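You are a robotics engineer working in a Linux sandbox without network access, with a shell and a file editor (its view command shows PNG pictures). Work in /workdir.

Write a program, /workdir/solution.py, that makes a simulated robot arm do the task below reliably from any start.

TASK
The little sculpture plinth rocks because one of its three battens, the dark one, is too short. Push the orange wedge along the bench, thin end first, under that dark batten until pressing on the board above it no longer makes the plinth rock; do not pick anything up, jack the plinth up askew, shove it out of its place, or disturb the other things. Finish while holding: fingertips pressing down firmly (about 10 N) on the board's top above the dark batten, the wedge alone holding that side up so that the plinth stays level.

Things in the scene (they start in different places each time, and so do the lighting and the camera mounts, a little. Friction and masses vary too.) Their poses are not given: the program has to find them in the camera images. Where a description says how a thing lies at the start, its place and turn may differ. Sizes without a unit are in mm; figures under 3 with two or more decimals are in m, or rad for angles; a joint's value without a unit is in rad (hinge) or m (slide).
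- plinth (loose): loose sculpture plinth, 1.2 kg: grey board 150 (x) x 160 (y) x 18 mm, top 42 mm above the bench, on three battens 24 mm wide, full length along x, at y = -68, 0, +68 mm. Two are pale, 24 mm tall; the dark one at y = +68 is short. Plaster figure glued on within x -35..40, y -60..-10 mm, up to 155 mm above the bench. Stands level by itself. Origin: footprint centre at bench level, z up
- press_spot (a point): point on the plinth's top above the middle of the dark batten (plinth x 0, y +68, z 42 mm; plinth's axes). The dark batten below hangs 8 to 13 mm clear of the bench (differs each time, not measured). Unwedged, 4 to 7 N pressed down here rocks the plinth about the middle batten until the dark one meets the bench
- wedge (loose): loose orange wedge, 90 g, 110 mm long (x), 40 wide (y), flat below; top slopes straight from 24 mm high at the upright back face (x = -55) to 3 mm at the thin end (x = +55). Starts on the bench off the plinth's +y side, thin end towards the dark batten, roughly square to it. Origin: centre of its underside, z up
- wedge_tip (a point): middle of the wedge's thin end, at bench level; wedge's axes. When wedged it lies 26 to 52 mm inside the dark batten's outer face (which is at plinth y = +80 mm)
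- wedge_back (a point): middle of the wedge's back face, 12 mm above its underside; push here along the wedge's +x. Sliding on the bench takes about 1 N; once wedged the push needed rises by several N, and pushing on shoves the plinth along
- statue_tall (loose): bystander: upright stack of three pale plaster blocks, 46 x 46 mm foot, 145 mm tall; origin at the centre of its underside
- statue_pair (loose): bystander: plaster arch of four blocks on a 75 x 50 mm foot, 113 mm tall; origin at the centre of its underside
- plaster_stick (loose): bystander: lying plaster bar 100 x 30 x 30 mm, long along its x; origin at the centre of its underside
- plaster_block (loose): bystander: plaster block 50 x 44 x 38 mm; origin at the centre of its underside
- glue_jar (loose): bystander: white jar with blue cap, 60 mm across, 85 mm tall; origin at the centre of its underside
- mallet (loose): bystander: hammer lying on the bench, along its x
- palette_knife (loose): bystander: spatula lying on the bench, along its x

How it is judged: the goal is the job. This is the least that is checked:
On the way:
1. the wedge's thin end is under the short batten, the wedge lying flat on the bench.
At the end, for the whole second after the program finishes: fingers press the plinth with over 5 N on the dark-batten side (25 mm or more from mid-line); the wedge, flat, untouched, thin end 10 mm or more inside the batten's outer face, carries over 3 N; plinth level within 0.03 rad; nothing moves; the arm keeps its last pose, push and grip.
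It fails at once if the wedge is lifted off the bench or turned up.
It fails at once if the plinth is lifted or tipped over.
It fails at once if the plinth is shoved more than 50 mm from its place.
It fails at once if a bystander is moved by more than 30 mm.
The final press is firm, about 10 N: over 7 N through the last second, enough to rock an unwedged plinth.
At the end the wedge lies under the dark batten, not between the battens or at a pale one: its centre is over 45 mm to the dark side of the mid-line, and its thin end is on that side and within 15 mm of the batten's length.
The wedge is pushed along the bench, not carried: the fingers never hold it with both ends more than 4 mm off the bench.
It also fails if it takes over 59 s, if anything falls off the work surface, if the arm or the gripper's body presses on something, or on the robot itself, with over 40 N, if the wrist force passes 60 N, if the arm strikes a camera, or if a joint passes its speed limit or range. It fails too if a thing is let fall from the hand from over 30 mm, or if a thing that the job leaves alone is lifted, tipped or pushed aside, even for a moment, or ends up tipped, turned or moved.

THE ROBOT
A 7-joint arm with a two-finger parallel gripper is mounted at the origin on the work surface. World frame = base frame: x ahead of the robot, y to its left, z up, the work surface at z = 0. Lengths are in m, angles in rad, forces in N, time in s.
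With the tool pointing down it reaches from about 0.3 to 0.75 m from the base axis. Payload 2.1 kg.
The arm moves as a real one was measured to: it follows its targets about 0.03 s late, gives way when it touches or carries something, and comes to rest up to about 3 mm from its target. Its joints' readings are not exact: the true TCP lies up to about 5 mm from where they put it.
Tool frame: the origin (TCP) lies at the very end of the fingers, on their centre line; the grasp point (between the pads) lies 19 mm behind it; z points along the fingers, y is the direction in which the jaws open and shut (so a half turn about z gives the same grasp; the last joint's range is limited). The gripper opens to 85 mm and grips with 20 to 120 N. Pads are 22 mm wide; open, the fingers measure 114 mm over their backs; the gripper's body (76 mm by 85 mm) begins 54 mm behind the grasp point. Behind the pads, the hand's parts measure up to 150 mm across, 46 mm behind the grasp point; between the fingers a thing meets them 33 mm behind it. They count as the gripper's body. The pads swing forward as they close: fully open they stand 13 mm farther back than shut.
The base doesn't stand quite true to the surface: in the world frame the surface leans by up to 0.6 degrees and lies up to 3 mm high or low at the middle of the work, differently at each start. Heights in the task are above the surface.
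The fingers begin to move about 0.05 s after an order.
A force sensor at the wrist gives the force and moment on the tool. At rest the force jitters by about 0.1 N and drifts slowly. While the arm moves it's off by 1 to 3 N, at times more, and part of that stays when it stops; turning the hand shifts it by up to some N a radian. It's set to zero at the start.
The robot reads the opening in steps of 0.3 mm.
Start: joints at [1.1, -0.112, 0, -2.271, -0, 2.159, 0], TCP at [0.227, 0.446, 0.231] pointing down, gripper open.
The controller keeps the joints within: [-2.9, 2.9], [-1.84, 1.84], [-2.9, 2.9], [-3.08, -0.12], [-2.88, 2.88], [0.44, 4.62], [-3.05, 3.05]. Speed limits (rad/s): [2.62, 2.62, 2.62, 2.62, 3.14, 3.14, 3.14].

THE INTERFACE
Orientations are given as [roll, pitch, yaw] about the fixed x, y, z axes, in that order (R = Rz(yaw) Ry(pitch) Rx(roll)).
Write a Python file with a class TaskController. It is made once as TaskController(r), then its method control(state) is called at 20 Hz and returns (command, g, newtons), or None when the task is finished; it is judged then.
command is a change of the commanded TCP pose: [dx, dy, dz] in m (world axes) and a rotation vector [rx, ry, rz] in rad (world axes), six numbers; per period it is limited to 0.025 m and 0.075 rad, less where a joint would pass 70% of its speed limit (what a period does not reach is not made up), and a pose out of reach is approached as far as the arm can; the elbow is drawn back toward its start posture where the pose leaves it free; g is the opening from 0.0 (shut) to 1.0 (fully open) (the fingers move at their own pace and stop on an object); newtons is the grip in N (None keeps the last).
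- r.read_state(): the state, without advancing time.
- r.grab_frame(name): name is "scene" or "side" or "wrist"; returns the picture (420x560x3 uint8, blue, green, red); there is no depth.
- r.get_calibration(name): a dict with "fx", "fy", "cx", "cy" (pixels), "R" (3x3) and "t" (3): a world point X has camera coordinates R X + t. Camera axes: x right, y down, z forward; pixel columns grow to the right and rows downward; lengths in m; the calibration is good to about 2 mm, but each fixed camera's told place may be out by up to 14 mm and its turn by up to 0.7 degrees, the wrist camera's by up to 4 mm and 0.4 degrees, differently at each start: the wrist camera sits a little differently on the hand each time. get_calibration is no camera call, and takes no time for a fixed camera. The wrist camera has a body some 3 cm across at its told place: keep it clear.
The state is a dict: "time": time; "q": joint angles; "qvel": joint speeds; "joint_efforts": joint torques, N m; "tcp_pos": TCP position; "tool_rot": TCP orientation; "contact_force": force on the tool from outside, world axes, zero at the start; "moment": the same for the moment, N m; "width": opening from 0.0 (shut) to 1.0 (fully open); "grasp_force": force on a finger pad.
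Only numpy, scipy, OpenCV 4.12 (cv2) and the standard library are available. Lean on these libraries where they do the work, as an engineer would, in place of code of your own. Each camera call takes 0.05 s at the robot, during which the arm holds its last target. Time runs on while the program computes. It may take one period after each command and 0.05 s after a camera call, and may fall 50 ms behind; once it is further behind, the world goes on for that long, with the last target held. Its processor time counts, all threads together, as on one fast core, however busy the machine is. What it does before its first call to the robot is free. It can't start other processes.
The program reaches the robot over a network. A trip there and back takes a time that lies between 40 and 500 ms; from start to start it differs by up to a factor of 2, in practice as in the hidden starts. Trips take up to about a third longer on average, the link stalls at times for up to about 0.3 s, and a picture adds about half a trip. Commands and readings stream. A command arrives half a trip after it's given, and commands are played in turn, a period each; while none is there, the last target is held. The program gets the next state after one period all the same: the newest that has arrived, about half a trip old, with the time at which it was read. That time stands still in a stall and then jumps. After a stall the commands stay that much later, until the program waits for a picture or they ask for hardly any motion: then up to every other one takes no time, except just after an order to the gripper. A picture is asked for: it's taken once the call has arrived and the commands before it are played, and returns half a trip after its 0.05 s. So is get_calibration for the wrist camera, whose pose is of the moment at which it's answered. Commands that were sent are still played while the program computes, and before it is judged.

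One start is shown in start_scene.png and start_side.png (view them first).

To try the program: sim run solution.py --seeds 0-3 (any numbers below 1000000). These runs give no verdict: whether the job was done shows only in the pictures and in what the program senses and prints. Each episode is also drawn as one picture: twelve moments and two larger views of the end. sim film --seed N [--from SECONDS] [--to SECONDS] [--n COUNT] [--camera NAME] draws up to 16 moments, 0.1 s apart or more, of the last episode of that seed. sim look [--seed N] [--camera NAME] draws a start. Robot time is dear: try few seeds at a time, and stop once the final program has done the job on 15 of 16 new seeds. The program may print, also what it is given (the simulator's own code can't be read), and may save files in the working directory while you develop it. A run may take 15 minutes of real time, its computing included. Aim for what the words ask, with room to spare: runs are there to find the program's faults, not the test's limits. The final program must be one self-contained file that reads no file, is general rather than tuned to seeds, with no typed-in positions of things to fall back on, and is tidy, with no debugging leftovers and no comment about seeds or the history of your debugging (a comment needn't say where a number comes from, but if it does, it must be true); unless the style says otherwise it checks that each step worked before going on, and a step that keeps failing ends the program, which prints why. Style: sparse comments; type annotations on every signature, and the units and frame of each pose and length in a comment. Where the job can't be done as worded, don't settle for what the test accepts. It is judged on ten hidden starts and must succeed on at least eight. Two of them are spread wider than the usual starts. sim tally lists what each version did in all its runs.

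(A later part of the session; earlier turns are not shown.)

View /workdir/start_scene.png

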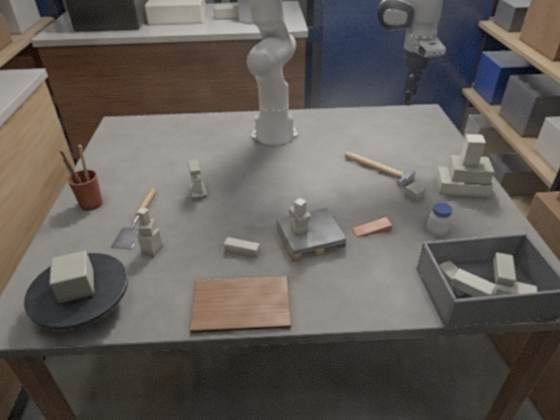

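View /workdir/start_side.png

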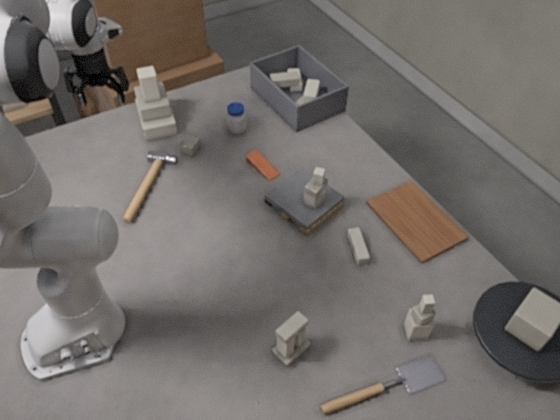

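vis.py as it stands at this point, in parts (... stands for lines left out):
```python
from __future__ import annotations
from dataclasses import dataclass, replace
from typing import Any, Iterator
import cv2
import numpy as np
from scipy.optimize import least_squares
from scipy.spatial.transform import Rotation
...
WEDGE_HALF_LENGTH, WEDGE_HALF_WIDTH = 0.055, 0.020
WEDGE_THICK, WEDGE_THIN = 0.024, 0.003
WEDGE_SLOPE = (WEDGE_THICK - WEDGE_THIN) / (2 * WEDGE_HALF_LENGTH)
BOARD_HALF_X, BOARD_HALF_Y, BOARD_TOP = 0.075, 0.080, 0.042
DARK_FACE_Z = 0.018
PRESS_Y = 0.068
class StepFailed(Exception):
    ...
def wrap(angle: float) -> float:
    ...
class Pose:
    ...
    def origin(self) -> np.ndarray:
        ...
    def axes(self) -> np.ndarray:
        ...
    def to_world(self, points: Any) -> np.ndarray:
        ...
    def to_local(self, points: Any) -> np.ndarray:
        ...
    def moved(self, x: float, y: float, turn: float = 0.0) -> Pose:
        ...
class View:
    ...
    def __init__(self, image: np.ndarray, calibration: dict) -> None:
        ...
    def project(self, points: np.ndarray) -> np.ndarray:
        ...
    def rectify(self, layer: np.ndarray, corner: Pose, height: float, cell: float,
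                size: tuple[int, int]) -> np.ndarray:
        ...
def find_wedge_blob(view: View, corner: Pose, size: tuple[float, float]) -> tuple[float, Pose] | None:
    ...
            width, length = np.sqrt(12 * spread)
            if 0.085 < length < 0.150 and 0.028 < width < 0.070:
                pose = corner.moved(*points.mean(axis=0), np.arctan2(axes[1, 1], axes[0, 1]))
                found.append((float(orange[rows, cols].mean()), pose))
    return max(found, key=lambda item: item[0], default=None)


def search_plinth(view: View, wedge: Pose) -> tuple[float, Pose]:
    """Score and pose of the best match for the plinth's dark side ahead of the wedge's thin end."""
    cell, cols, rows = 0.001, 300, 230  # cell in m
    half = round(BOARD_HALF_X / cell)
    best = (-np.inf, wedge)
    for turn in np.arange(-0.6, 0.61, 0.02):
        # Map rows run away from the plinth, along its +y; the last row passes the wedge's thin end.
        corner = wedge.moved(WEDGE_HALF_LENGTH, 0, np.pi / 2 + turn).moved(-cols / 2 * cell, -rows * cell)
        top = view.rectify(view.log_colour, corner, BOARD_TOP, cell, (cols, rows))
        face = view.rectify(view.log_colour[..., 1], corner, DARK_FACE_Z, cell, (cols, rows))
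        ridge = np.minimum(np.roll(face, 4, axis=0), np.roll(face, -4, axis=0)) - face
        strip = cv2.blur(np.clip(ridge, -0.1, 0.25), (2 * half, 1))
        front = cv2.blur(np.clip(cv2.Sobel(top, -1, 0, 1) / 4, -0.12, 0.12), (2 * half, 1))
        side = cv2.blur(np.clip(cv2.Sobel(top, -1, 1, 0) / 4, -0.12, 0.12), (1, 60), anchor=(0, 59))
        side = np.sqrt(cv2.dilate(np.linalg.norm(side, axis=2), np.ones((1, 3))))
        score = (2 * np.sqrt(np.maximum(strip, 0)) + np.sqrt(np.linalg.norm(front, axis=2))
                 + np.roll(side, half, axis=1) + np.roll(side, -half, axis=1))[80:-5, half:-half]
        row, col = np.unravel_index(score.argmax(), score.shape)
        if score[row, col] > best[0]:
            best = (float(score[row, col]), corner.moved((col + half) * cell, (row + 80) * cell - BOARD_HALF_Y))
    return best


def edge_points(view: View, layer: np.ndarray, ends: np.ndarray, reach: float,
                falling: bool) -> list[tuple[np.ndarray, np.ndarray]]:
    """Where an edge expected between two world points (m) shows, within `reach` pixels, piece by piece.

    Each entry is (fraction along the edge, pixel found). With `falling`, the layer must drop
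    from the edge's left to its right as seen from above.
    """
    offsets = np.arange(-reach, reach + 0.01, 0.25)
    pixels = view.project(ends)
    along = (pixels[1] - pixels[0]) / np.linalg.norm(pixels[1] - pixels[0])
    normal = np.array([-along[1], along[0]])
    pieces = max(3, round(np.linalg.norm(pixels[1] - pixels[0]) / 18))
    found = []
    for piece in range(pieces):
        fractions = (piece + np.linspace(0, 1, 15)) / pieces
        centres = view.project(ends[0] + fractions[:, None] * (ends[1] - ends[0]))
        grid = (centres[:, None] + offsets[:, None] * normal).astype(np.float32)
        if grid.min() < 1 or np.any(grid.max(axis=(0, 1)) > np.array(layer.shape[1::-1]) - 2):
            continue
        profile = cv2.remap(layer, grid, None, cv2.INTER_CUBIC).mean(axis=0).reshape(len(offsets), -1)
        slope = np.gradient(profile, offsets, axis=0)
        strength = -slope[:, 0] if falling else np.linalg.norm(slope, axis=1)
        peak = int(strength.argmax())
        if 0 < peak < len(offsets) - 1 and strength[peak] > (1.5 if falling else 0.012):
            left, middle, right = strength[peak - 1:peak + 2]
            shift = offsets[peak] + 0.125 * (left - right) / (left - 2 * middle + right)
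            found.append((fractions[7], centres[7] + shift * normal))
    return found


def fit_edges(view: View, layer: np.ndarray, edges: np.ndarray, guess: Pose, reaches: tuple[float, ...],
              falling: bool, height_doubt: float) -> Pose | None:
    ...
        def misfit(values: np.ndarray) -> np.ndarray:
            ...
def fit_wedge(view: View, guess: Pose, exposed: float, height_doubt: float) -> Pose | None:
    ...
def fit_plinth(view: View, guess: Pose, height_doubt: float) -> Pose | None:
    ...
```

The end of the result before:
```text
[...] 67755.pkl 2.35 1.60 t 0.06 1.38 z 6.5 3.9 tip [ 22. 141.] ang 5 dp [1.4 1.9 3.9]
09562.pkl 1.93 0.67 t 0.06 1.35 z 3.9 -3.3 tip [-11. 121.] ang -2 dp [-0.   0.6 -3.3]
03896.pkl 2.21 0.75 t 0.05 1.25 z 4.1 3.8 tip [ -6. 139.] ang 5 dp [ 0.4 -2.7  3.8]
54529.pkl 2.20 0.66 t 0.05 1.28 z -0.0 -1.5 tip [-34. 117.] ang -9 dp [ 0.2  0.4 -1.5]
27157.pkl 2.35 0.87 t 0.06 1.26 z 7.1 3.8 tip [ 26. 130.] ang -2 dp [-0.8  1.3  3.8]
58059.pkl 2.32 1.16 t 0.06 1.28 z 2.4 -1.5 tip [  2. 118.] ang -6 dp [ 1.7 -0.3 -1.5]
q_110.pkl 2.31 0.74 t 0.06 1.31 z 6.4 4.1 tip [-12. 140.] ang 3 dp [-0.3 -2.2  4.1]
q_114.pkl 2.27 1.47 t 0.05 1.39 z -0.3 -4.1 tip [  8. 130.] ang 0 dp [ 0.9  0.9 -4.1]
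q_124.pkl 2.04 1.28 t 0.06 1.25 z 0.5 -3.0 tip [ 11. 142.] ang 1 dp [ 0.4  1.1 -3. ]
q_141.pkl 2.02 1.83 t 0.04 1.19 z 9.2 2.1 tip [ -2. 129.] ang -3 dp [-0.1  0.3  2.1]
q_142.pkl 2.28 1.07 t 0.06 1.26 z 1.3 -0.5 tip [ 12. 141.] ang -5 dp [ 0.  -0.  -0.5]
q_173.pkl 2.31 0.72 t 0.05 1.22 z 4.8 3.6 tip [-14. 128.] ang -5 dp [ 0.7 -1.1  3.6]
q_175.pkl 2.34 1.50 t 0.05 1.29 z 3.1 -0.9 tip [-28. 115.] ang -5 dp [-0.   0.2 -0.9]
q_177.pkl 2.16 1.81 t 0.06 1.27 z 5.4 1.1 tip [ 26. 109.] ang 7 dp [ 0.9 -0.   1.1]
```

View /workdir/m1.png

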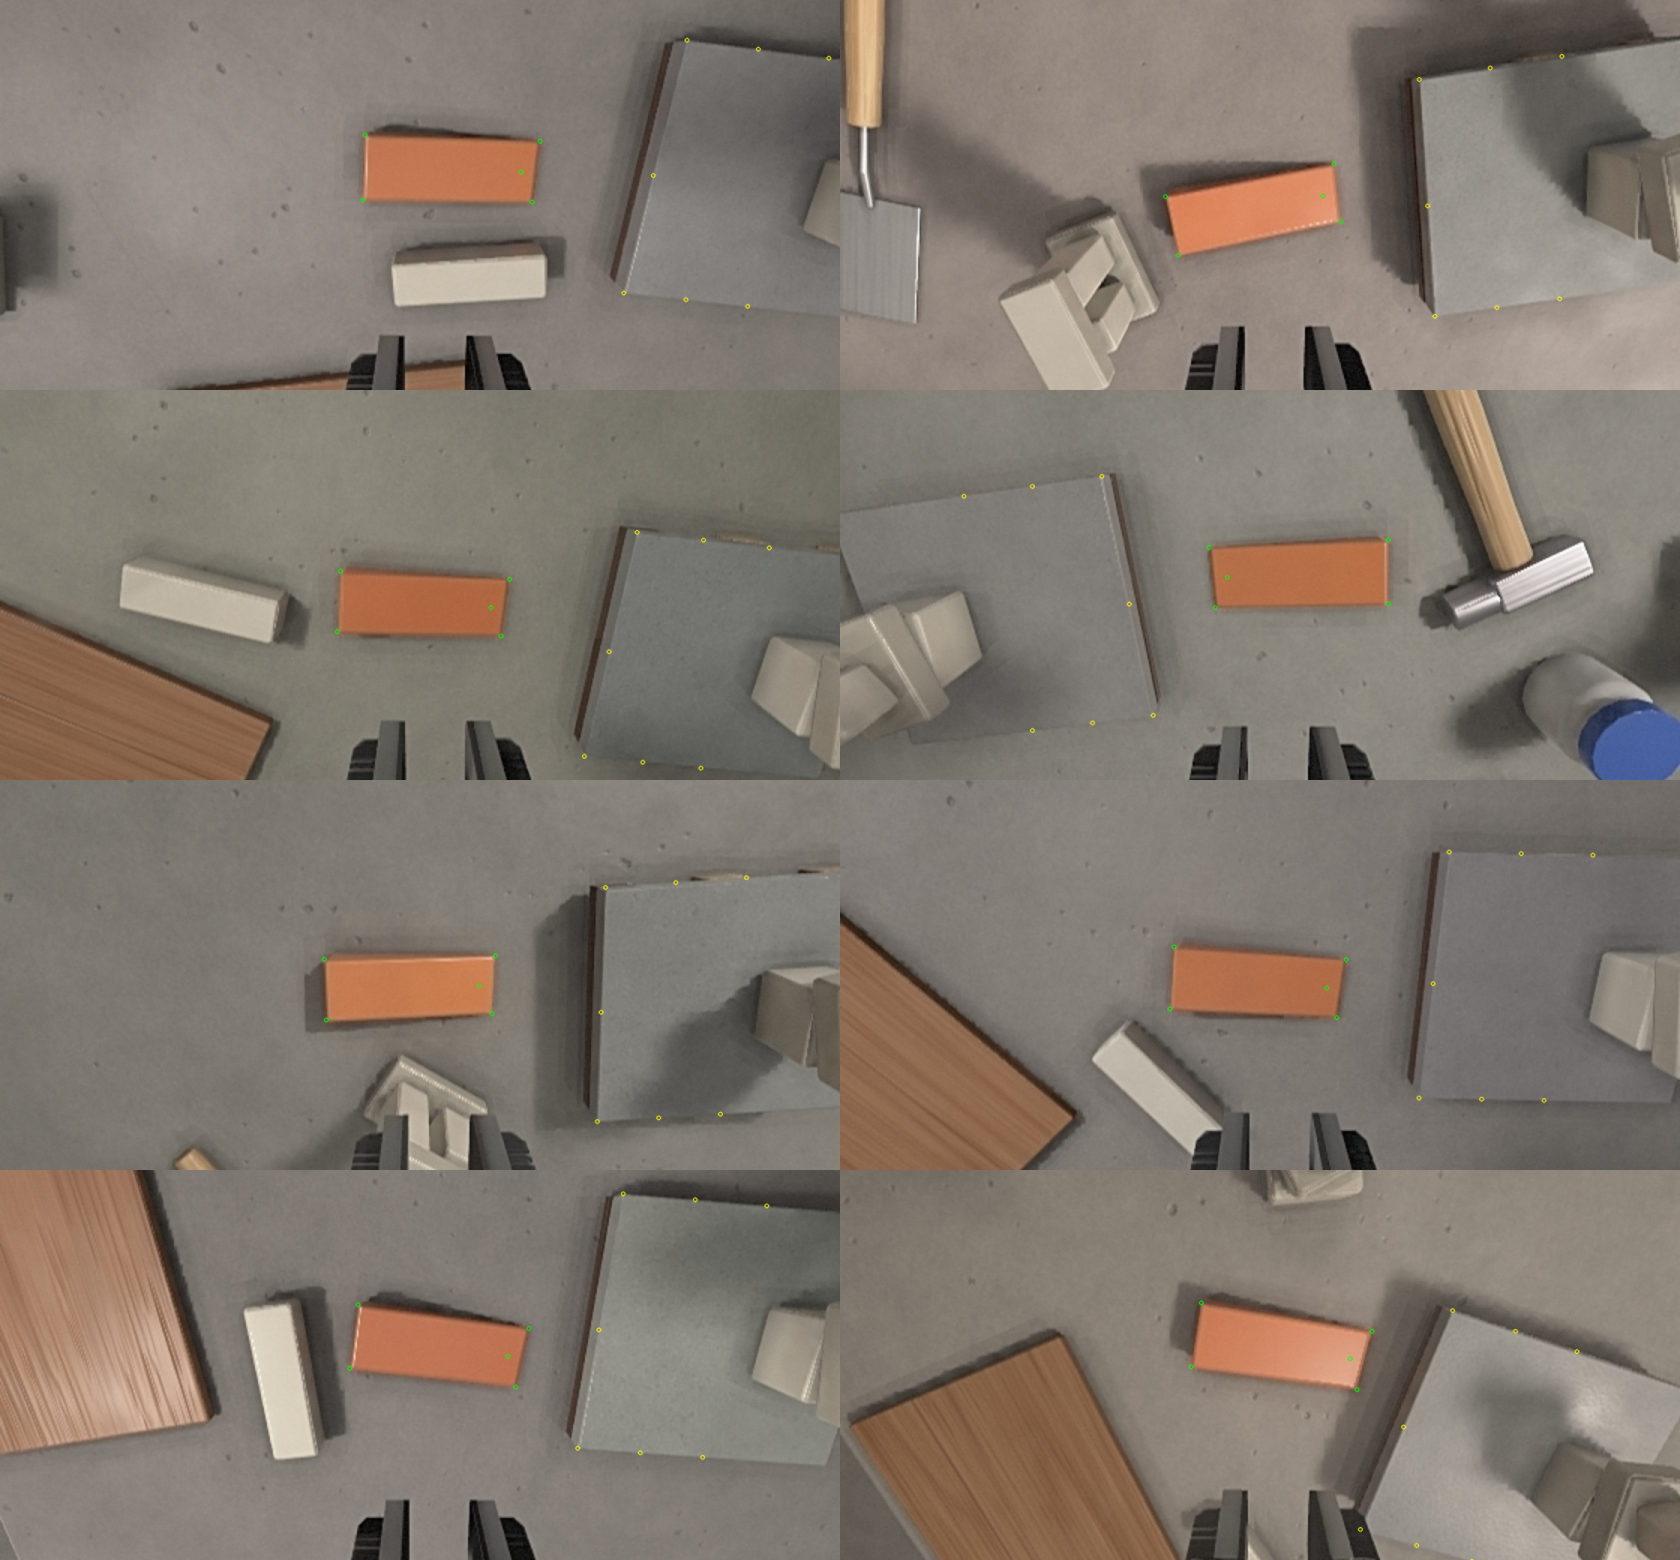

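```bash
cd /workdir; python3 - <<'E'
s=open('vis.py').read()
a=s.index('def search_plinth'); b=s.index('def edge_points')
s=s[:a]+'''def search_plinth(view: View, wedge: Pose) -> tuple[float, Pose]:
    """Score and pose of the best match for the plinth's dark side ahead of the wedge's thin end."""
    cell, cols, rows, first = 0.001, 300, 200, 80  # cell in m
    half = round(BOARD_HALF_X / cell)
    green = view.log_colour[..., 1].copy()
    best = (-np.inf, wedge)
    for turn in np.arange(-0.45, 0.46, 0.03):
        # Map rows run along the plinth's +y; the last one passes through the wedge's thin end.
        corner = wedge.moved(WEDGE_HALF_LENGTH, 0, np.pi / 2 + turn).moved(-cols / 2 * cell, -rows * cell)
        top = view.rectify(view.log_colour, corner, BOARD_TOP, cell, (cols, rows))
        face = view.rectify(green, corner, DARK_FACE_Z, cell, (cols, rows))
        ridge = np.minimum(np.roll(face, 4, axis=0), np.roll(face, -4, axis=0)) - face
        strip = cv2.blur(np.clip(ridge, -0.1, 0.2), (2 * half, 1))
        front = cv2.blur(np.clip(cv2.Sobel(top, -1, 0, 1) / 4, -0.12, 0.12), (2 * half, 1))
        side = cv2.blur(np.clip(cv2.Sobel(top, -1, 1, 0) / 4, -0.12, 0.12), (1, 60), anchor=(0, 59))
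        side = np.sqrt(cv2.dilate(np.linalg.norm(side, axis=2), np.ones((1, 3))))
        not_grey = cv2.blur((top[..., 2] - top[..., 0] > 0.2).astype(np.float32), (2 * half, 40), anchor=(half, 39))
        score = (3 * np.sqrt(np.maximum(strip, 0)) + np.sqrt(np.linalg.norm(front, axis=2)) - 2 * not_grey
                 + np.roll(side, half, axis=1) + np.roll(side, -half, axis=1))[first:-5, half:-half]
        row, col = np.unravel_index(score.argmax(), score.shape)
        if score[row, col] > best[0]:
            best = (float(score[row, col]), corner.moved((col + half) * cell, (row + first) * cell - BOARD_HALF_Y))
    return best


'''+s[b:]
open('vis.py','w').write(s)
E
python3 t3.py
cat > ctl.py <<'E'


PERIOD = 0.05  # s
PUSH_OPENING = 0.22
PAD_HALF = 0.011  # m
Steps = Iterator[tuple[np.ndarray, float, float | None]]


def hand_rotation(hand: np.ndarray) -> Rotation:
    return Rotation.from_euler("xyz", [np.pi + hand[5], hand[4], hand[3]])


class TaskController:
    def __init__(self, r: Any) -> None:
        self.r = r
        self.state = r.read_state()
        roll, pitch, yaw = self.state["tool_rot"]
        self.hand = np.array([*self.state["tcp_pos"], yaw, pitch, wrap(roll - np.pi)])
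        self.opening = PUSH_OPENING
        self.steps = self.run()

    def control(self, state: dict):
        self.state = state
        try:
            return next(self.steps, None)
        except StepFailed as failure:
            print(f"Stopped: {failure}")
            return None

    @property
    def force(self): return np.array(self.state["contact_force"])
    @property
    def tcp(self): return np.array(self.state["tcp_pos"])

    def step(self, hand):
        turn = (hand_rotation(hand) * hand_rotation(self.hand).inv()).as_rotvec()
        command = np.concatenate([hand[:3] - self.hand[:3], turn])
        self.hand = hand.copy()
        yield command, self.opening, 40.0

    def move(self, goal, speed=0.35):
        start = self.hand
        seconds = 1.57 * max(np.linalg.norm((goal - start)[:3]) / speed, np.linalg.norm((goal - start)[3:]) / 1.2, 0.25)
        for share in 0.5 - 0.5 * np.cos(np.linspace(0, np.pi, int(seconds / PERIOD) + 2)[1:]):
            yield from self.step(start + share * (goal - start))

    def hold(self, periods):
        for _ in range(periods):
            yield from self.step(self.hand)

    def settle(self):
        yield from self.hold(4)
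        self.r.get_calibration("wrist")
        yield from self.hold(1)

    def look(self, camera="wrist"):
        if camera == "wrist":
            yield from self.hold(5)
        return View(self.r.grab_frame(camera), self.r.get_calibration(camera))

    def facing(self, point, heading, pitch=0.0):
        bearing = np.arctan2(point[1], point[0])
        return np.array([*point, bearing + np.clip(wrap(heading + np.pi - bearing), -2.98, 2.98), pitch, 0.0])

    def mark(self, s): pass

    def run(self):
        blobs = []
        for camera in ("side", "scene"):
            view = yield from self.look(camera)
            blobs.append(find_wedge_blob(view, Pose(0.15, -0.55, 0, 0), (0.7, 1.1)))
        rough = max(filter(None, blobs), key=lambda b: b[0])[1]
        bearing = np.arctan2(rough.y, rough.x)
        yaw = bearing + wrap(2 * (rough.yaw + np.pi / 2 - bearing)) / 2
        spot = replace(rough, yaw=yaw).moved(0.02, 0)
        yield from self.move(np.array([spot.x, spot.y, 0.23, yaw, 0, 0]))
        view = yield from self.look()
        _, w = find_wedge_blob(view, rough.moved(-0.12, -0.1), (0.24, 0.2))
        (score, plinth), w = max(((search_plinth(view, x), x) for x in (w, w.moved(0, 0, np.pi))), key=lambda a: a[0][0])
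        plinth = fit_plinth(view, plinth, 0.01)
        w1 = fit_wedge(view, replace(w, z=plinth.z), 0.11, 0.0005)
        print('V1', score, plinth, w1)
        self.mark('v2')
        yield from self.move(self.facing(w1.to_world([-0.06, 0, 0.22]), w1.yaw))
        yield from self.move(self.facing(w1.to_world([-0.06, 0, 0.12]), w1.yaw))
        view = yield from self.look()
        w = fit_wedge(view, w1, 0.11, 0.01)
        print('V2', w, (w.origin - w1.origin).round(4), self.hand[:3] - self.tcp)
        plinth = Pose(*(plinth.origin + w.origin - w1.origin), plinth.yaw + w.yaw - w1.yaw)
        self.plinth = plinth
        self.mark('descend')
        off = -WEDGE_HALF_LENGTH - PAD_HALF
        yield from self.move(self.facing(w.to_world([off - 0.006, 0, 0.04]), w.yaw))
        yield from self.move(self.facing(w.to_world([off - 0.006, 0, 0.010]), w.yaw), 0.06)
        yield from self.settle()
        self.mark('push')
        f0 = self.force
        tip = w.moved(WEDGE_HALF_LENGTH - 0.006, 0)
        square = plinth.yaw - np.pi / 2
        while True:
            depth = BOARD_HALF_Y - plinth.to_local(tip.origin)[1]
            ds = (0.025 if depth < 0.008 else 0.006) * PERIOD
            tip = tip.moved(ds, 0, np.clip(wrap(square - tip.yaw), -ds / 0.3, ds / 0.3))
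            yield from self.step(self.facing(tip.to_world([off - WEDGE_HALF_LENGTH, 0, 0.010]), tip.yaw))
            if depth > 0.064 or -(self.force - f0) @ tip.axes[:, 0] > 14:
                break
        yield from self.settle()
        self.mark('retreat')
        yield from self.move(self.facing(tip.to_world([off - WEDGE_HALF_LENGTH - 0.012, 0, 0.010]), tip.yaw))
        yield from self.move(self.facing(tip.to_world([off - WEDGE_HALF_LENGTH - 0.012, 0, 0.07]), tip.yaw))
        self.opening = 0.0
        x = plinth.to_local(tip.origin)[0]
        yield from self.move(self.facing(plinth.to_world([x / 2, 0.185, 0.13]), square, 0.2))
        view = yield from self.look()
        w3 = fit_wedge(view, tip.moved(-WEDGE_HALF_LENGTH, 0), 0.045, 0.001)
        score, p3 = search_plinth(view, tip.moved(-0.110 - 0.06, 0))
        p3 = fit_plinth(view, p3, 0.01)
        print('V3', score, w3, p3)
        if p3 and w3:
            print(' plinth moved', plinth.to_local(p3.origin).round(4), p3.yaw - plinth.yaw, 'tip', p3.to_local(w3.to_world([.055, 0, 0])).round(4), wrap(w3.yaw - p3.yaw + np.pi / 2), 'cmd tip', plinth.to_local(tip.origin).round(4))
            plinth = replace(p3, z=plinth.z)
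        yield from self.move(self.facing(plinth.to_world([x / 2, 0.058, 0.075]), square, 0.2))
        yield from self.move(self.facing(plinth.to_world([x / 2, 0.058, 0.054]), square, 0.2))
        yield from self.settle()
        self.mark('press')
        f0 = self.force
        while (self.force - f0)[2] < 8 and self.hand[2] > 0.015:
            yield from self.step(self.hand - [0, 0, 0.0002, 0, 0, 0])
        self.mark('hold')
        yield from self.hold(40)
        print('force', self.force - f0, 'tcp z', self.tcp[2] - plinth.z, self.hand[2] - plinth.z)
E
cat > dbg.py <<'E'


import pickle as _pk, time as _tm
_Base = TaskController
class _R:
    def __init__(s, r, D): s.r, s.D = r, D
    def read_state(s): return s.r.read_state()
    def grab_frame(s, n):
        s.im = s.r.grab_frame(n); return s.im
    def get_calibration(s, n):
        c = s.r.get_calibration(n)
        if getattr(s, 'im', None) is not None: s.D['pics'].append((n, s.im, c, s.r.read_state())); s.im = None
        return c
class TaskController(_Base):
    def __init__(s, r):
        s.D = {'pics': [], 'log': [], 'marks': []}; s._r = r
        super().__init__(_R(r, s.D))
    def mark(s, m): s.D['marks'].append((m, len(s.D['log'])))
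    def control(s, st):
        try: o = super().control(st)
        except Exception:
            import traceback; traceback.print_exc(); print(traceback.format_exc()); o = None
        s.D['log'].append(np.r_[st['time'], st['tcp_pos'], st['contact_force'], s.hand, st['q'], st['width']])
        if o is None:
            p = getattr(s, 'plinth', None)
            s.D['plinth'] = p and (p.x, p.y, p.z, p.yaw)
            f = f'/workdir/d/r_{_tm.time_ns()}.pkl'; _pk.dump(s.D, open(f, 'wb')); print('FILE', f)
        return o
E
cat > go.sh <<'E'
cat vis.py ctl.py dbg.py > dev.py
sim run dev.py --seeds $1 > out.txt; cat out.txt
python3 - <<'P'
import re,os
s=None
for l in open('out.txt'):
    m=re.match(r'seed (\d+):',l)
    if m: s=m.group(1)
    m=re.search(r'FILE (\S+)',l)
    if m: os.rename(m.group(1),f'd/s{s}.pkl')
P
E
bash go.sh 0-2; python3 -c "import matplotlib"
```

```text
24585.pkl 2.49 0.79 t 0.07 0.63 z -0.1 -3.4 tip [ -2. 134.] ang -7 dp [ 1.  -0.5 -3.4]
03501.pkl 2.46 0.81 t 0.06 0.59 z -1.1 -0.4 tip [-30. 120.] ang -6 dp [-0.8 -0.1 -0.4]
67755.pkl 2.71 0.80 t 0.06 0.56 z 6.5 3.9 tip [ 22. 141.] ang 5 dp [1.3 1.4 3.9]
09562.pkl 2.33 0.51 t 0.06 0.57 z 3.9 -3.3 tip [-10. 121.] ang -2 dp [-0.1  0.4 -3.3]
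03896.pkl 2.56 0.78 t 0.05 0.56 z 4.1 3.8 tip [ -6. 139.] ang 5 dp [ 0.4 -2.7  3.8]
54529.pkl 2.57 0.69 t 0.05 0.57 z -0.0 -1.5 tip [-34. 117.] ang -9 dp [-0.  -0.3 -1.5]
27157.pkl 2.70 0.95 t 0.06 0.56 z 7.1 3.8 tip [ 26. 130.] ang -2 dp [-0.5  2.1  3.8]
58059.pkl 2.67 1.23 t 0.05 0.56 z 2.4 -1.5 tip [  2. 118.] ang -6 dp [ 1.7 -0.3 -1.5]
q_110.pkl 2.62 0.70 t 0.06 0.57 z 6.4 4.2 tip [-12. 140.] ang 3 dp [ 0.1 -2.2  4.2]
q_114.pkl 2.63 1.54 t 0.05 0.58 z -0.3 -4.1 tip [  8. 130.] ang 0 dp [ 0.9  0.9 -4.1]
q_124.pkl 2.40 1.19 t 0.06 0.56 z 0.5 -3.0 tip [ 11. 142.] ang 1 dp [ 0.9  1.2 -3. ]
q_141.pkl 2.31 1.45 t 0.05 0.63 z 9.2 2.0 tip [ -3. 129.] ang -3 dp [1.1 0.5 2. ]
q_142.pkl 2.63 0.61 t 0.06 0.57 z 1.3 -0.5 tip [ 12. 141.] ang -5 dp [-0.3  0.3 -0.5]
q_173.pkl 2.64 0.68 t 0.05 0.52 z 4.8 3.6 tip [-14. 128.] ang -5 dp [ 0.6 -1.4  3.6]
q_175.pkl 2.67 1.68 t 0.05 0.49 z 3.1 -0.9 tip [-28. 115.] ang -5 dp [-0.8  0.2 -0.9]
q_177.pkl 2.52 0.76 t 0.06 0.49 z 5.4 0.8 tip [ 26. 109.] ang 7 dp [-0.3 -0.5  0.8]
seed 0: ran (31.16 s, 0.5 s of it while the program computed)
  peaks (forces smoothed over 0.04 s; joint_speed as a share of its limit): {'wrist_N': 11.27, 'joint_speed': 0.62}
  printed:
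    V1 2.703747510910034 Pose(x=np.float64(0.4074602401570854), y=np.float64(-0.1727600655081026), z=np.float64(0.0039779730423112536), yaw=np.float64(5.068470177934113)) Pose(x=np.float64(0.5973514917025877), y=np.float64(-0.121045452478798), z=np.float64(0.004189191726449828), yaw=np.float64(3.575684005441259))
    V2 Pose(x=np.float64(0.5955333893059841), y=np.float64(-0.11772828412482278), z=np.float64(-0.0002294429040297598), yaw=np.float64(3.5669608753327418)) [-0.0018  0.0033 -0.0044] [-0.00077085 -0.00105406 -0.00341586]
    V3 2.5380306243896484 Pose(x=np.float64(0.4865397017274287), y=np.float64(-0.159024089458413), z=np.float64(0.0026884619279417318), yaw=np.float64(3.497138626936088)) Pose(x=np.float64(0.3868450979329993), y=np.float64(-0.17179330544040602), z=np.float64(-0.00021067083344639123), yaw=np.float64(5.055727150778054))
     plinth moved [-0.0042 -0.0185  0.0002] -0.004019897047541576 tip [0.0222 0.0432 0.0029] 0.012207802952930447 cmd tip [0.0208 0.0156 0.0002]
    force [-2.27219973  1.17516274 10.65063963] tcp z 0.04615380958095915 0.04060000000000008
    FILE /workdir/d/r_1799224330117828471.pkl
seed 1: ran (28.75 s, 0.42 s of it while the program computed)
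  peaks (forces smoothed over 0.04 s; joint_speed as a share of its limit): {'wrist_N': 10.35, 'joint_speed': 0.61}
  printed:
    V1 2.2907209396362305 Pose(x=np.float64(0.5441573974712617), y=np.float64(0.07496272103426761), z=np.float64(-0.00361161532903111), yaw=np.float64(10.152264189350054)) Pose(x=np.float64(0.6684380949411165), y=np.float64(-0.050145069137123244), z=np.float64(0.0002855898902846959), yaw=np.float64(8.547625083508128))
    V2 Pose(x=np.float64(0.663879778762299), y=np.float64(-0.052242108394307485), z=np.float64(-0.004479288102331406), yaw=np.float64(8.55288209470342)) [-0.0046 -0.0021 -0.0048] [-0.0010499  -0.00119498 -0.00366664]
    V3 2.3581113815307617 Pose(x=np.float64(0.5977614495467759), y=np.float64(0.0185812528655051), z=np.float64(0.00270220302803769), yaw=np.float64(8.584064390386883)) Pose(x=np.float64(0.5256257413762415), y=np.float64(0.08697861715595702), z=np.float64(-0.003357801605960547), yaw=np.float64(10.15723745817478))
     plinth moved [ 0.0009 -0.0198  0.005 ] -0.000283742370568163 tip [-0.008   0.0441  0.0061] -0.002376740993000226 cmd tip [-0.0105  0.0154  0.0039]
    force [-2.34120979 -0.47156263 10.23829394] tcp z 0.05227574430430601 0.047200000000000034
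    FILE /workdir/d/r_1799224324020143568.pkl
seed 2: ran (29.57 s, 0.45 s of it while the program computed)
  peaks (forces smoothed over 0.04 s; joint_speed as a share of its limit): {'wrist_N': 10.11, 'joint_speed': 0.54}
  printed:
    V1 2.5110387802124023 Pose(x=np.float64(0.5959391078576883), y=np.float64(-0.09864578154725456), z=np.float64(-0.003406660987746364), yaw=np.float64(0.5941856012652365)) Pose(x=np.float64(0.4947789980241648), y=np.float64(0.06090359562603017), z=np.float64(-0.0028253581144718986), yaw=np.float64(-1.105175844796159))
    V2 Pose(x=np.float64(0.48791361813977635), y=np.float64(0.05896134971498274), z=np.float64(-0.0035288710402859697), yaw=np.float64(-1.1041541319436594)) [-0.0069 -0.0019 -0.0007] [-0.00108314 -0.00070913 -0.00310995]
    V3 2.4932265281677246 Pose(x=np.float64(0.5487161271065318), y=np.float64(-0.03197804077627467), z=np.float64(0.00031833296917957075), yaw=np.float64(-0.9642820265473632)) Pose(x=np.float64(0.5996446234724372), y=np.float64(-0.10588796457883007), z=np.float64(0.0008219807473958582), yaw=np.float64(0.5996435308759861))
     plinth moved [ 0.0058 -0.0103  0.0049] 0.004436216758250011 tip [ 0.      0.0348 -0.0005] 0.00687076937154707 cmd tip [-0.0031  0.0155  0.0006]
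    force [-3.81042644  0.09321418  8.83598704] tcp z 0.047270542403104236 0.04240000000000007
    FILE /workdir/d/r_1799224328952007398.pkl
seed 0 drawn, picture: /workdir/pics/film_21_0.png
seed 1 drawn, picture: /workdir/pics/film_21_1.png
seed 2 drawn, picture: /workdir/pics/film_21_2.png
3 run
Traceback (most recent call last):
  File "<string>", line 1, in <module>
    import matplotlib
ModuleNotFoundError: No module named 'matplotlib'
```

```bash
cd /workdir; cat > pl.py <<'E'
import sys,pickle,cv2,numpy as np
from vis import *
def plot(x,ys,w=520,h=260,yr=None,title=''):
    im=np.full((h,w,3),255,np.uint8); x0,x1=x.min(),x.max()+1e-6
    y0,y1=yr or (min(y.min() for y in ys),max(y.max() for y in ys)+1e-6)
    X=lambda v:(30+(v-x0)/(x1-x0)*(w-40)); Y=lambda v:(h-15-(v-y0)/(y1-y0)*(h-30))
    def ticks(a,b):
        st=min([s for s in(.1,.2,.5,1,2,5,10,20,50) if (b-a)/s<14]); return np.arange(np.ceil(a/st)*st,b,st)
    for t in ticks(x0,x1): cv2.line(im,(int(X(t)),0),(int(X(t)),h-12),(225,)*3); cv2.putText(im,'%g'%round(t,2),(int(X(t))-8,h-2),0,.35,(0,0,0))
    for t in ticks(y0,y1): cv2.line(im,(25,int(Y(t))),(w,int(Y(t))),(225,)*3); cv2.putText(im,'%g'%round(t,2),(0,int(Y(t))+3),0,.35,(0,0,0))
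    for y,c in zip(ys,[(0,0,255),(0,160,0),(255,0,0),(0,0,0)]): cv2.polylines(im,[np.c_[X(x),Y(y)].astype(np.int32)],False,c,1,cv2.LINE_AA)
    cv2.putText(im,title,(40,12),0,.45,(0,0,0)); return im
rows=[]
for s in sys.argv[1:]:
    D=pickle.load(open(f'd/s{s}.pkl','rb')); L=np.array(D['log']); M=dict(D['marks'][::-1]); p=Pose(*D['plinth'])
    a=L[M['push']:M['retreat']]; P=p.to_local(a[:,1:4])*1e3; C=p.to_local(a[:,7:10])*1e3; F=(a[:,4:7]-a[0,4:7])@p.axes
    r=[plot(80-P[:,1]+121,[F[:,1],F[:,0],F[:,2],(P-C)[:,1]],title=f'{s} push: F along,lat,z,lag vs depth')]
    a=L[M['press']:]; F=(a[:,4:7]-a[0,4:7])@p.axes
    r.append(plot(a[:,0],[F[:,2],F[:,1],(a[:,3]-p.z)*1e3-44,(a[:,9]-p.z)*1e3-44],title='press Fz,Fy,z,zcmd vs t'))
    r.append(plot(L[:,0],[L[:,4],L[:,5],L[:,6]],title='F vs t'))
    rows.append(np.hstack(r))
cv2.imwrite('m0.png',np.vstack(rows))
E
python3 pl.py 0 1 2; python3 -c "
import pickle,cv2,numpy as np
cv2.imwrite('m1.png',np.vstack([np.hstack([p[1] for p in pickle.load(open(f'd/s{s}.pkl','rb'))['pics'][2:5]]) for s in range(3)]))"
```

View /workdir/m0.png

View /workdir/m1.png

View /workdir/pics/film_21_1.png

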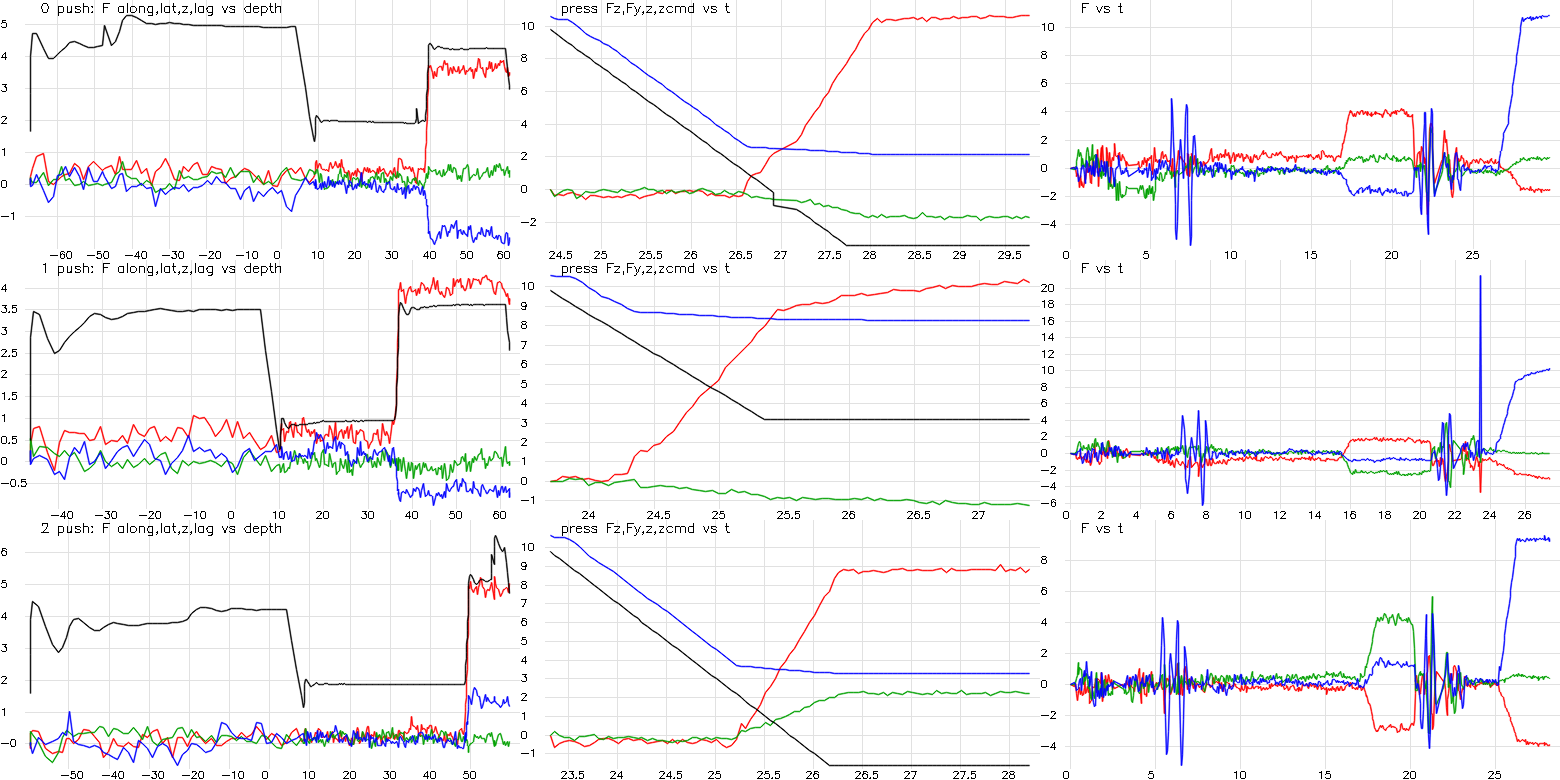

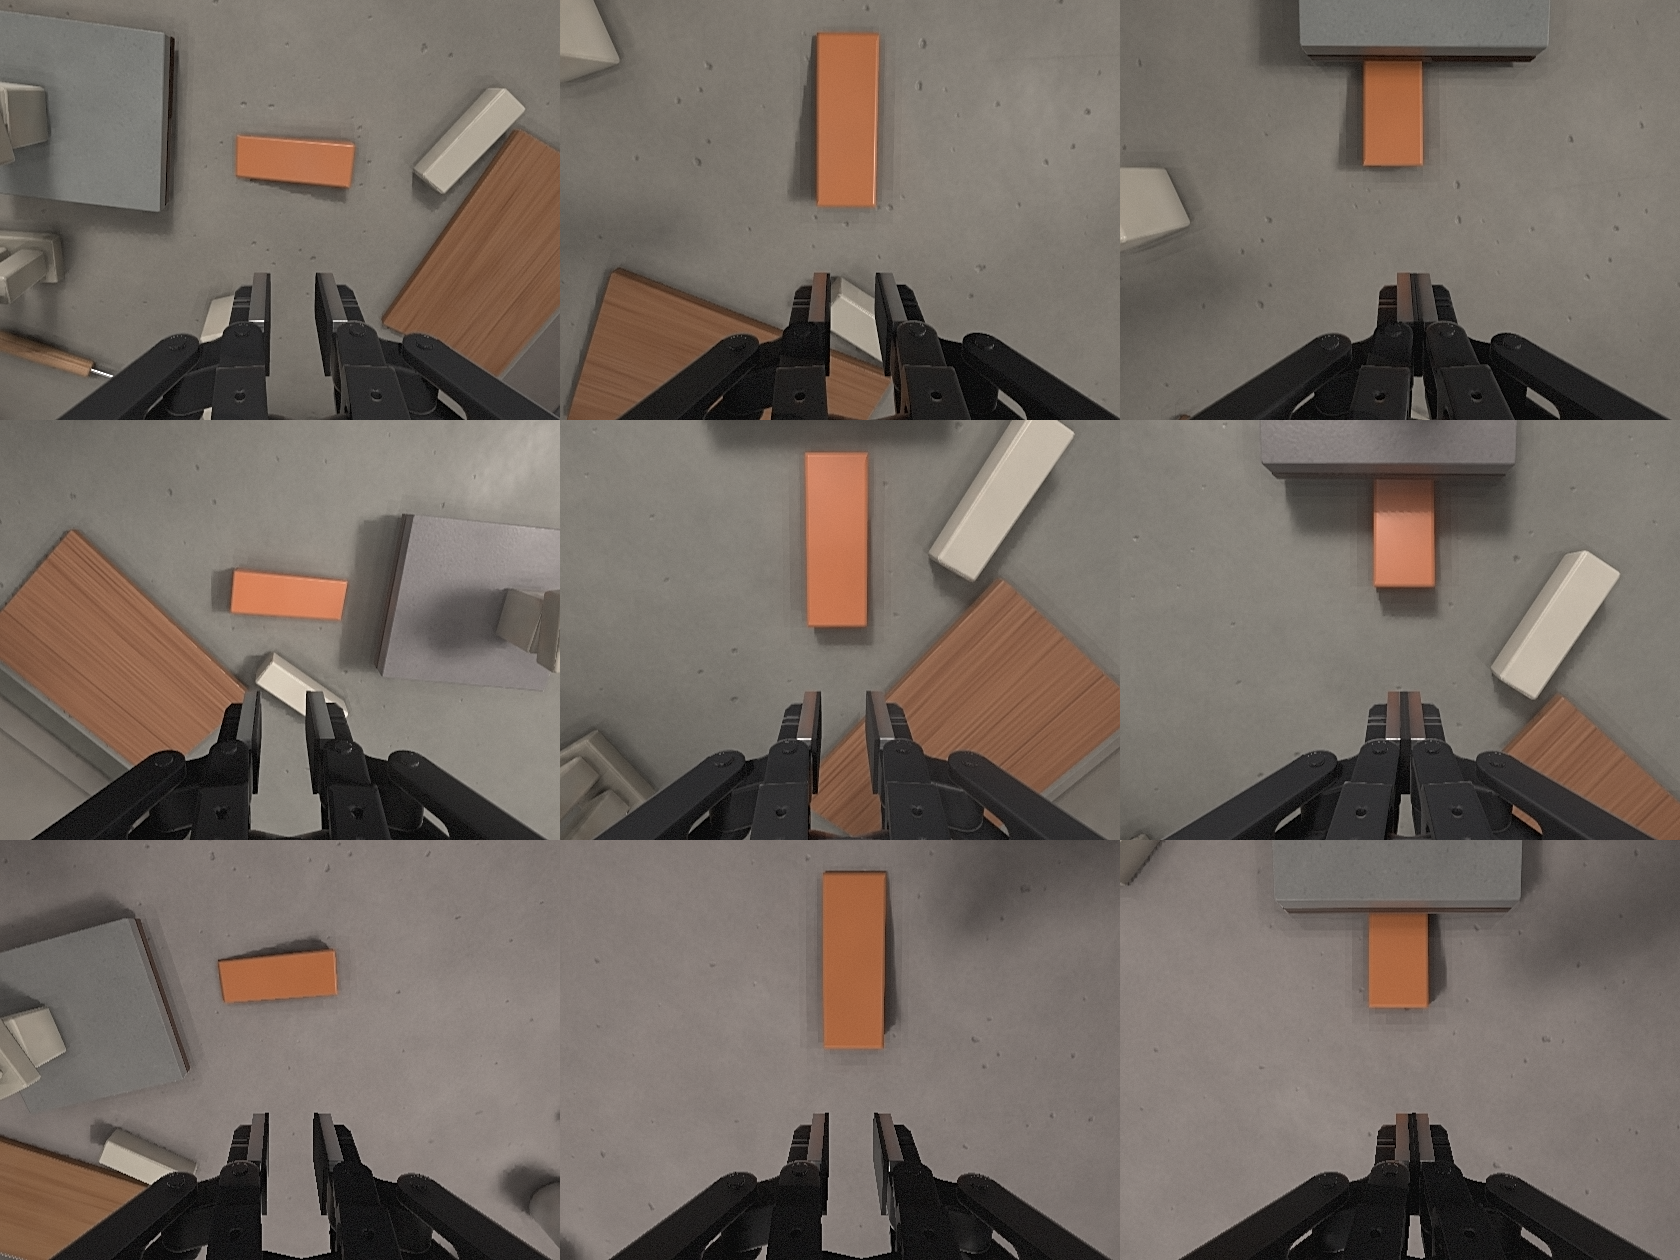

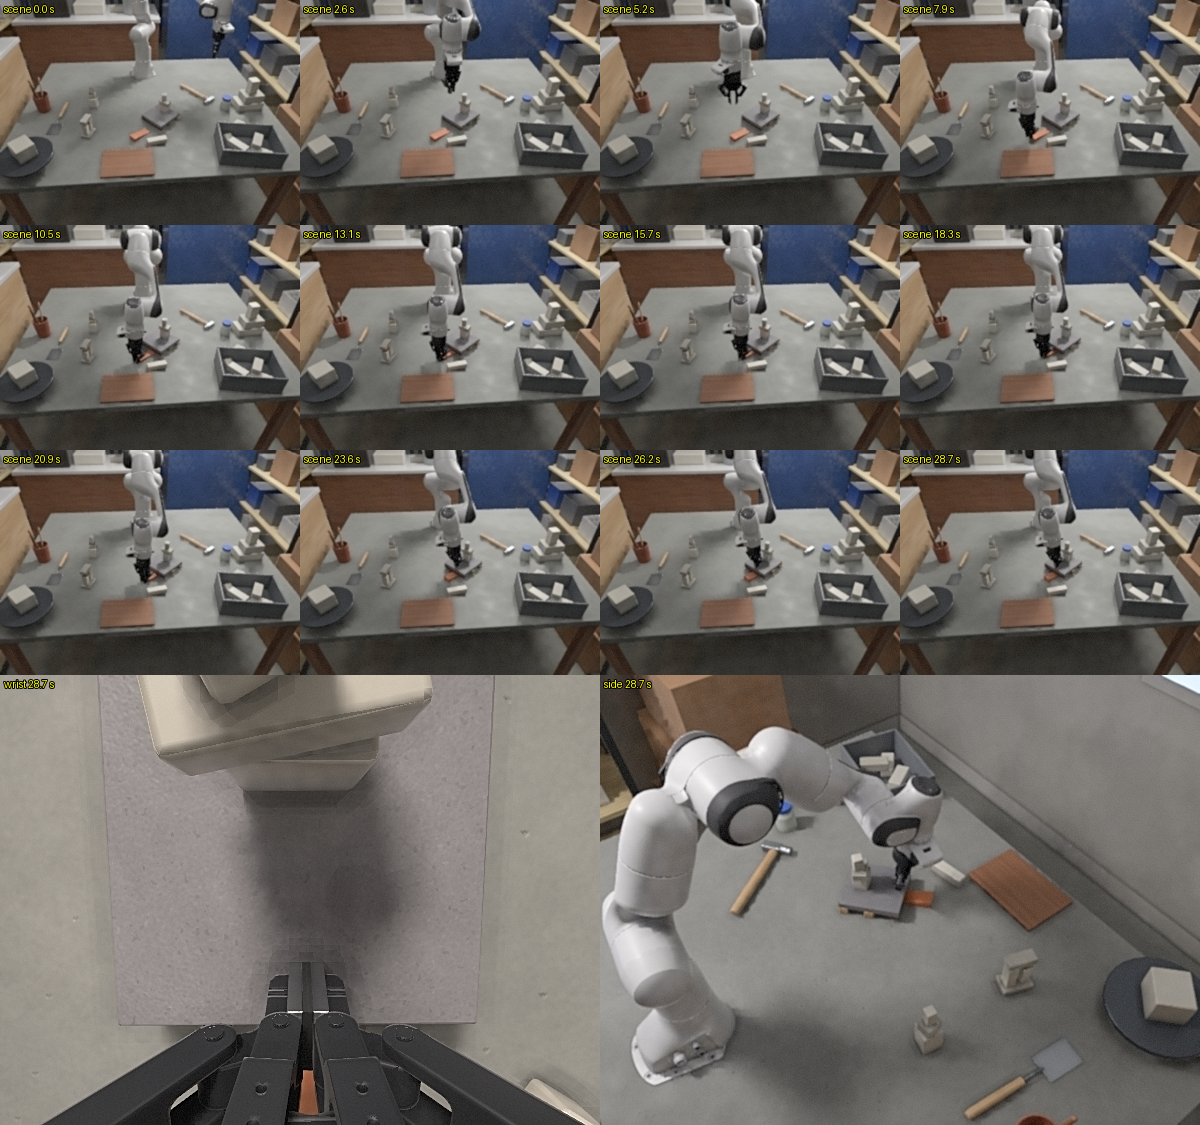

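```bash
cd /workdir; python3 - <<'E'
import pickle,numpy as np
np.set_printoptions(precision=1,suppress=True,linewidth=150)
D=pickle.load(open('d/s1.pkl','rb'));L=np.array(D['log']);M=dict(D['marks'])
for r in L[M['descend']-22:M['push']+2]: print('%.2f'%r[0],r[1:4]*1e3,r[7:10]*1e3,r[4:7])
print()
for r in L[M['press']-25:M['press']+2]: print('%.2f'%r[0],r[1:4]*1e3,r[7:10]*1e3,r[4:7])
for p in D['pics'][2:]:
    R=np.array(p[2]['R']); print(-R.T@p[2]['t']*1e3,p[3]['time'],p[3]['tcp_pos']*1e3)
E
```

```text
5.82 [702.8 -91.4 221. ] [704.8 -94.  220.9] [-1.3  0.5 -0.5]
5.87 [703.5 -92.3 220.9] [705.4 -94.6 220.7] [-0.8  0.5 -0.1]
5.92 [704.1 -93.2 220.7] [705.8 -95.1 220.6] [-1.4  0.7 -0.3]
5.97 [704.7 -93.8 220.6] [706.2 -95.5 220.5] [-1.7  0.3 -0.2]
6.02 [705.3 -94.1 220.5] [706.4 -95.8 220.4] [-0.9  0.9 -0.1]
6.07 [705.8 -94.3 220.3] [706.6 -96.1 220.3] [-0.7  0.3  0.4]
6.12 [706.3 -94.4 220.2] [706.8 -96.2 220.3] [-1.   0.8 -0.1]
6.17 [706.6 -94.6 220.1] [706.8 -96.3 220.3] [-1.   0.3 -0.1]
6.22 [706.8 -94.9 220.1] [706.8 -96.3 217.3] [-1.2  0.7  0.3]
6.27 [706.9 -95.  220.1] [706.8 -96.3 208.6] [-1.3  0.6  0.2]
6.32 [706.9 -94.9 219.8] [706.8 -96.3 195.3] [-1.5  0.6  0.3]
6.37 [706.4 -94.6 217.9] [706.8 -96.3 179. ] [-1.2  0.6  2.2]
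6.42 [705.7 -94.3 211.9] [706.8 -96.3 161.6] [-1.   1.   4.6]
6.47 [705.3 -94.3 199.8] [706.8 -96.3 145.3] [-1.2  0.4  3.9]
6.52 [705.2 -94.5 181.5] [706.8 -96.3 132. ] [-1.4 -0.1  2.9]
6.57 [705.2 -94.8 159.5] [706.8 -96.3 123.3] [-1.9  0.8  0.6]
6.62 [705.5 -95.1 137.8] [706.8 -96.3 120.3] [-1.4  1.  -3. ]
6.67 [706.1 -95.2 120.5] [706.8 -96.3 120.3] [-1.6 -0.2 -3.7]
6.72 [707.  -95.1 110.4] [706.8 -96.3 120.3] [-1.7 -0.5 -4.8]
6.77 [707.9 -95.  108.5] [706.8 -96.3 120.3] [-0.8  0.4 -3.7]
6.82 [708.7 -95.1 112.7] [706.8 -96.3 120.3] [-0.7  0.7 -2.6]
6.87 [708.7 -95.2 119.1] [706.8 -96.3 120.3] [-0.3  0.8  0.8]
6.92 [707.8 -95.1 124. ] [706.9 -96.7 117.1] [-1.7  0.7  1.9]
7.16 [706.6 -95.  118.7] [707.3 -97.9 107.9] [-1.   0.8 -1. ]
7.21 [706.9 -95.  118.6] [707.8 -99.7  94.1] [-1.1  0.3  0.4]
7.26 [706.7 -95.  117. ] [ 708.5 -101.8   77.9] [-1.1  0.6  2.9]
7.31 [706.3 -95.7 110.7] [ 709.2 -103.9   61.7] [-1.7  0.6  5. ]
7.36 [706.1 -97.5  97.4] [ 709.7 -105.7   47.9] [-2.8  1.   5.2]
7.41 [ 706.2 -100.3   77.9] [ 710.1 -106.9   38.7] [-1.6 -0.4  2.7]
7.46 [ 706.5 -103.5   55.7] [ 710.2 -107.4   35.5] [-0.3 -0.   0.5]
7.51 [ 707.1 -106.2   35.8] [ 710.2 -107.4   35.2] [-1.5 -1.1 -3.5]
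7.56 [ 708.2 -107.7   23.2] [ 710.2 -107.4   34.4] [-1.7 -0.6 -6.2]
7.61 [ 709.6 -107.9   20.3] [ 710.2 -107.4   33. ] [-1.3 -0.  -5.8]
7.66 [ 711.5 -107.3   25.1] [ 710.2 -107.4   31.1] [-1.3 -0.4 -1.5]
7.71 [ 712.5 -106.2   32.6] [ 710.2 -107.4   28.9] [-0.6  0.5  1.5]
7.76 [ 712.  -105.3   37.8] [ 710.2 -107.4   26.3] [-0.7  0.   4. ]
7.81 [ 711.1 -105.2   38.2] [ 710.2 -107.4   23.4] [-0.7  0.9  3.2]
7.86 [ 709.7 -105.4   34.2] [ 710.2 -107.4   20.5] [-1.5  0.6  1.3]
7.91 [ 708.9 -105.9   27.9] [ 710.2 -107.4   17.6] [-1.4  0.1  0.5]
7.96 [ 709.  -106.3   21.7] [ 710.2 -107.4   14.8] [-0.6  0.7 -0.5]
8.01 [ 709.2 -106.3   16.9] [ 710.2 -107.4   12.2] [-1.5  0.7 -0.8]
8.06 [ 709.3 -106.1   14.1] [ 710.2 -107.4    9.9] [-1.5  1.1 -0.8]
8.11 [ 709.3 -105.8   12.7] [ 710.2 -107.4    8. ] [-1.   0.6 -0.1]
8.16 [ 709.2 -105.6   11.8] [ 710.2 -107.4    6.7] [-0.6  0.7  0.3]
8.21 [ 709.2 -105.6   10.6] [ 710.2 -107.4    5.8] [-1.   0.9  0.1]
8.26 [ 709.2 -105.7    8.9] [ 710.2 -107.4    5.5] [-1.2  0.3  0.3]
8.31 [ 709.1 -105.9    7. ] [ 710.2 -107.4    5.5] [-1.3  0.6  0.1]
8.36 [ 709.2 -106.     5.4] [ 710.2 -107.4    5.5] [-1.2  0.2 -0.6]
8.41 [ 709.3 -106.1    4.6] [ 710.2 -107.4    5.5] [-0.9  0.5 -0.5]
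8.46 [ 709.5 -106.     4.6] [ 710.2 -107.4    5.5] [-1.2  0.6 -0.2]
8.51 [ 710.1 -106.     5.1] [ 710.2 -107.4    5.5] [-0.9  0.4  0.2]
8.62 [ 710.5 -106.1    5.5] [ 709.8 -106.1    5.5] [-1.1  0.6 -0.1]
8.67 [ 710.5 -106.1    5.5] [ 709.4 -104.8    5.5] [-1.2  0.5  0.2]

22.38 [666.4 -58.7 120.9] [650.9 -43.2 112.5] [ 0.2 -0.9  1. ]
22.43 [663.3 -56.  119. ] [642.5 -34.  107.9] [ 0.9 -1.7  1.1]
22.48 [658.  -50.5 115.7] [633.1 -23.6 102.6] [ 0.4 -2.6  1.2]
22.53 [650.7 -41.8 111.3] [623.  -12.5  97. ] [ 0.3 -1.6  0.5]
22.58 [641.7 -30.6 106.2] [612.6  -1.2  91.2] [ 1.5 -0.2  1.2]
22.63 [632.  -18.7 101. ] [602.5   9.9  85.6] [-0.9 -0.6  0.8]
22.68 [622.1  -6.9  95.8] [593.1  20.3  80.4] [ 0.2 -0.6  1.3]
22.73 [611.7   4.5  90.3] [584.7  29.4  75.7] [-0.5 -0.7  0.5]
22.78 [601.2  15.3  84.6] [577.8  37.   71.9] [-1.1  0.9  0.5]
22.83 [591.3  25.3  79. ] [572.6  42.7  69. ] [-1.3  1.2  0.4]
22.88 [582.6  34.3  73.9] [569.4  46.2  67.2] [-1.7  1.3 -0.5]
22.93 [575.6  41.8  69.8] [568.3  47.4  66.6] [-1.5  1.8  0.1]
22.98 [570.7  47.3  67. ] [568.3  47.4  65.8] [-1.6  1.7  0.1]
23.03 [567.9  50.3  65.5] [568.3  47.4  63.5] [-2.1  2.1 -0.8]
23.08 [567.1  50.8  65.2] [568.3  47.4  60.1] [-1.7  1.6 -0.3]
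23.13 [567.5  49.7  65.3] [568.3  47.4  56.1] [-0.9  0.6  0.1]
23.18 [567.7  48.1  64.8] [568.3  47.4  52.1] [-0.4  0.1  1.3]
23.23 [567.4  47.2  62.6] [568.3  47.4  48.7] [-0.8 -0.3  1.6]
23.28 [567.3  47.1  58.4] [568.3  47.4  46.4] [-1.3  0.6  1.6]
23.33 [567.2  47.3  53. ] [568.3  47.4  45.6] [-1.5  0.7  0.5]
23.38 [567.3  47.5  47.6] [568.3  47.4  45.6] [-0.9  0.5 -0.4]
23.43 [567.5  47.6  43.8] [568.3  47.4  45.6] [-4.7 -1.  21.6]
23.48 [567.7  47.8  44.8] [568.3  47.4  45.6] [-1.3  0.3 -0. ]
23.53 [568.5  47.8  46.1] [568.3  47.4  45.6] [-0.6  0.4  0.4]
23.58 [568.8  47.8  46.6] [568.3  47.4  45.6] [-0.8  0.6  0.6]
23.69 [568.6  47.9  46.2] [568.3  47.4  45.4] [-0.7  0.4 -0.1]
23.74 [568.5  47.9  46.2] [568.3  47.4  45.2] [-0.8  0.4 -0.1]
[ 622.5 -117.1  371.4] 3.7083 [673.7 -55.8 229.3]
[652.2 -37.  262.2] 7.1083 [706.2 -95.  119.7]
[631.3 -26.4 277. ] 22.0667 [668.4 -60.5 121.9]
```

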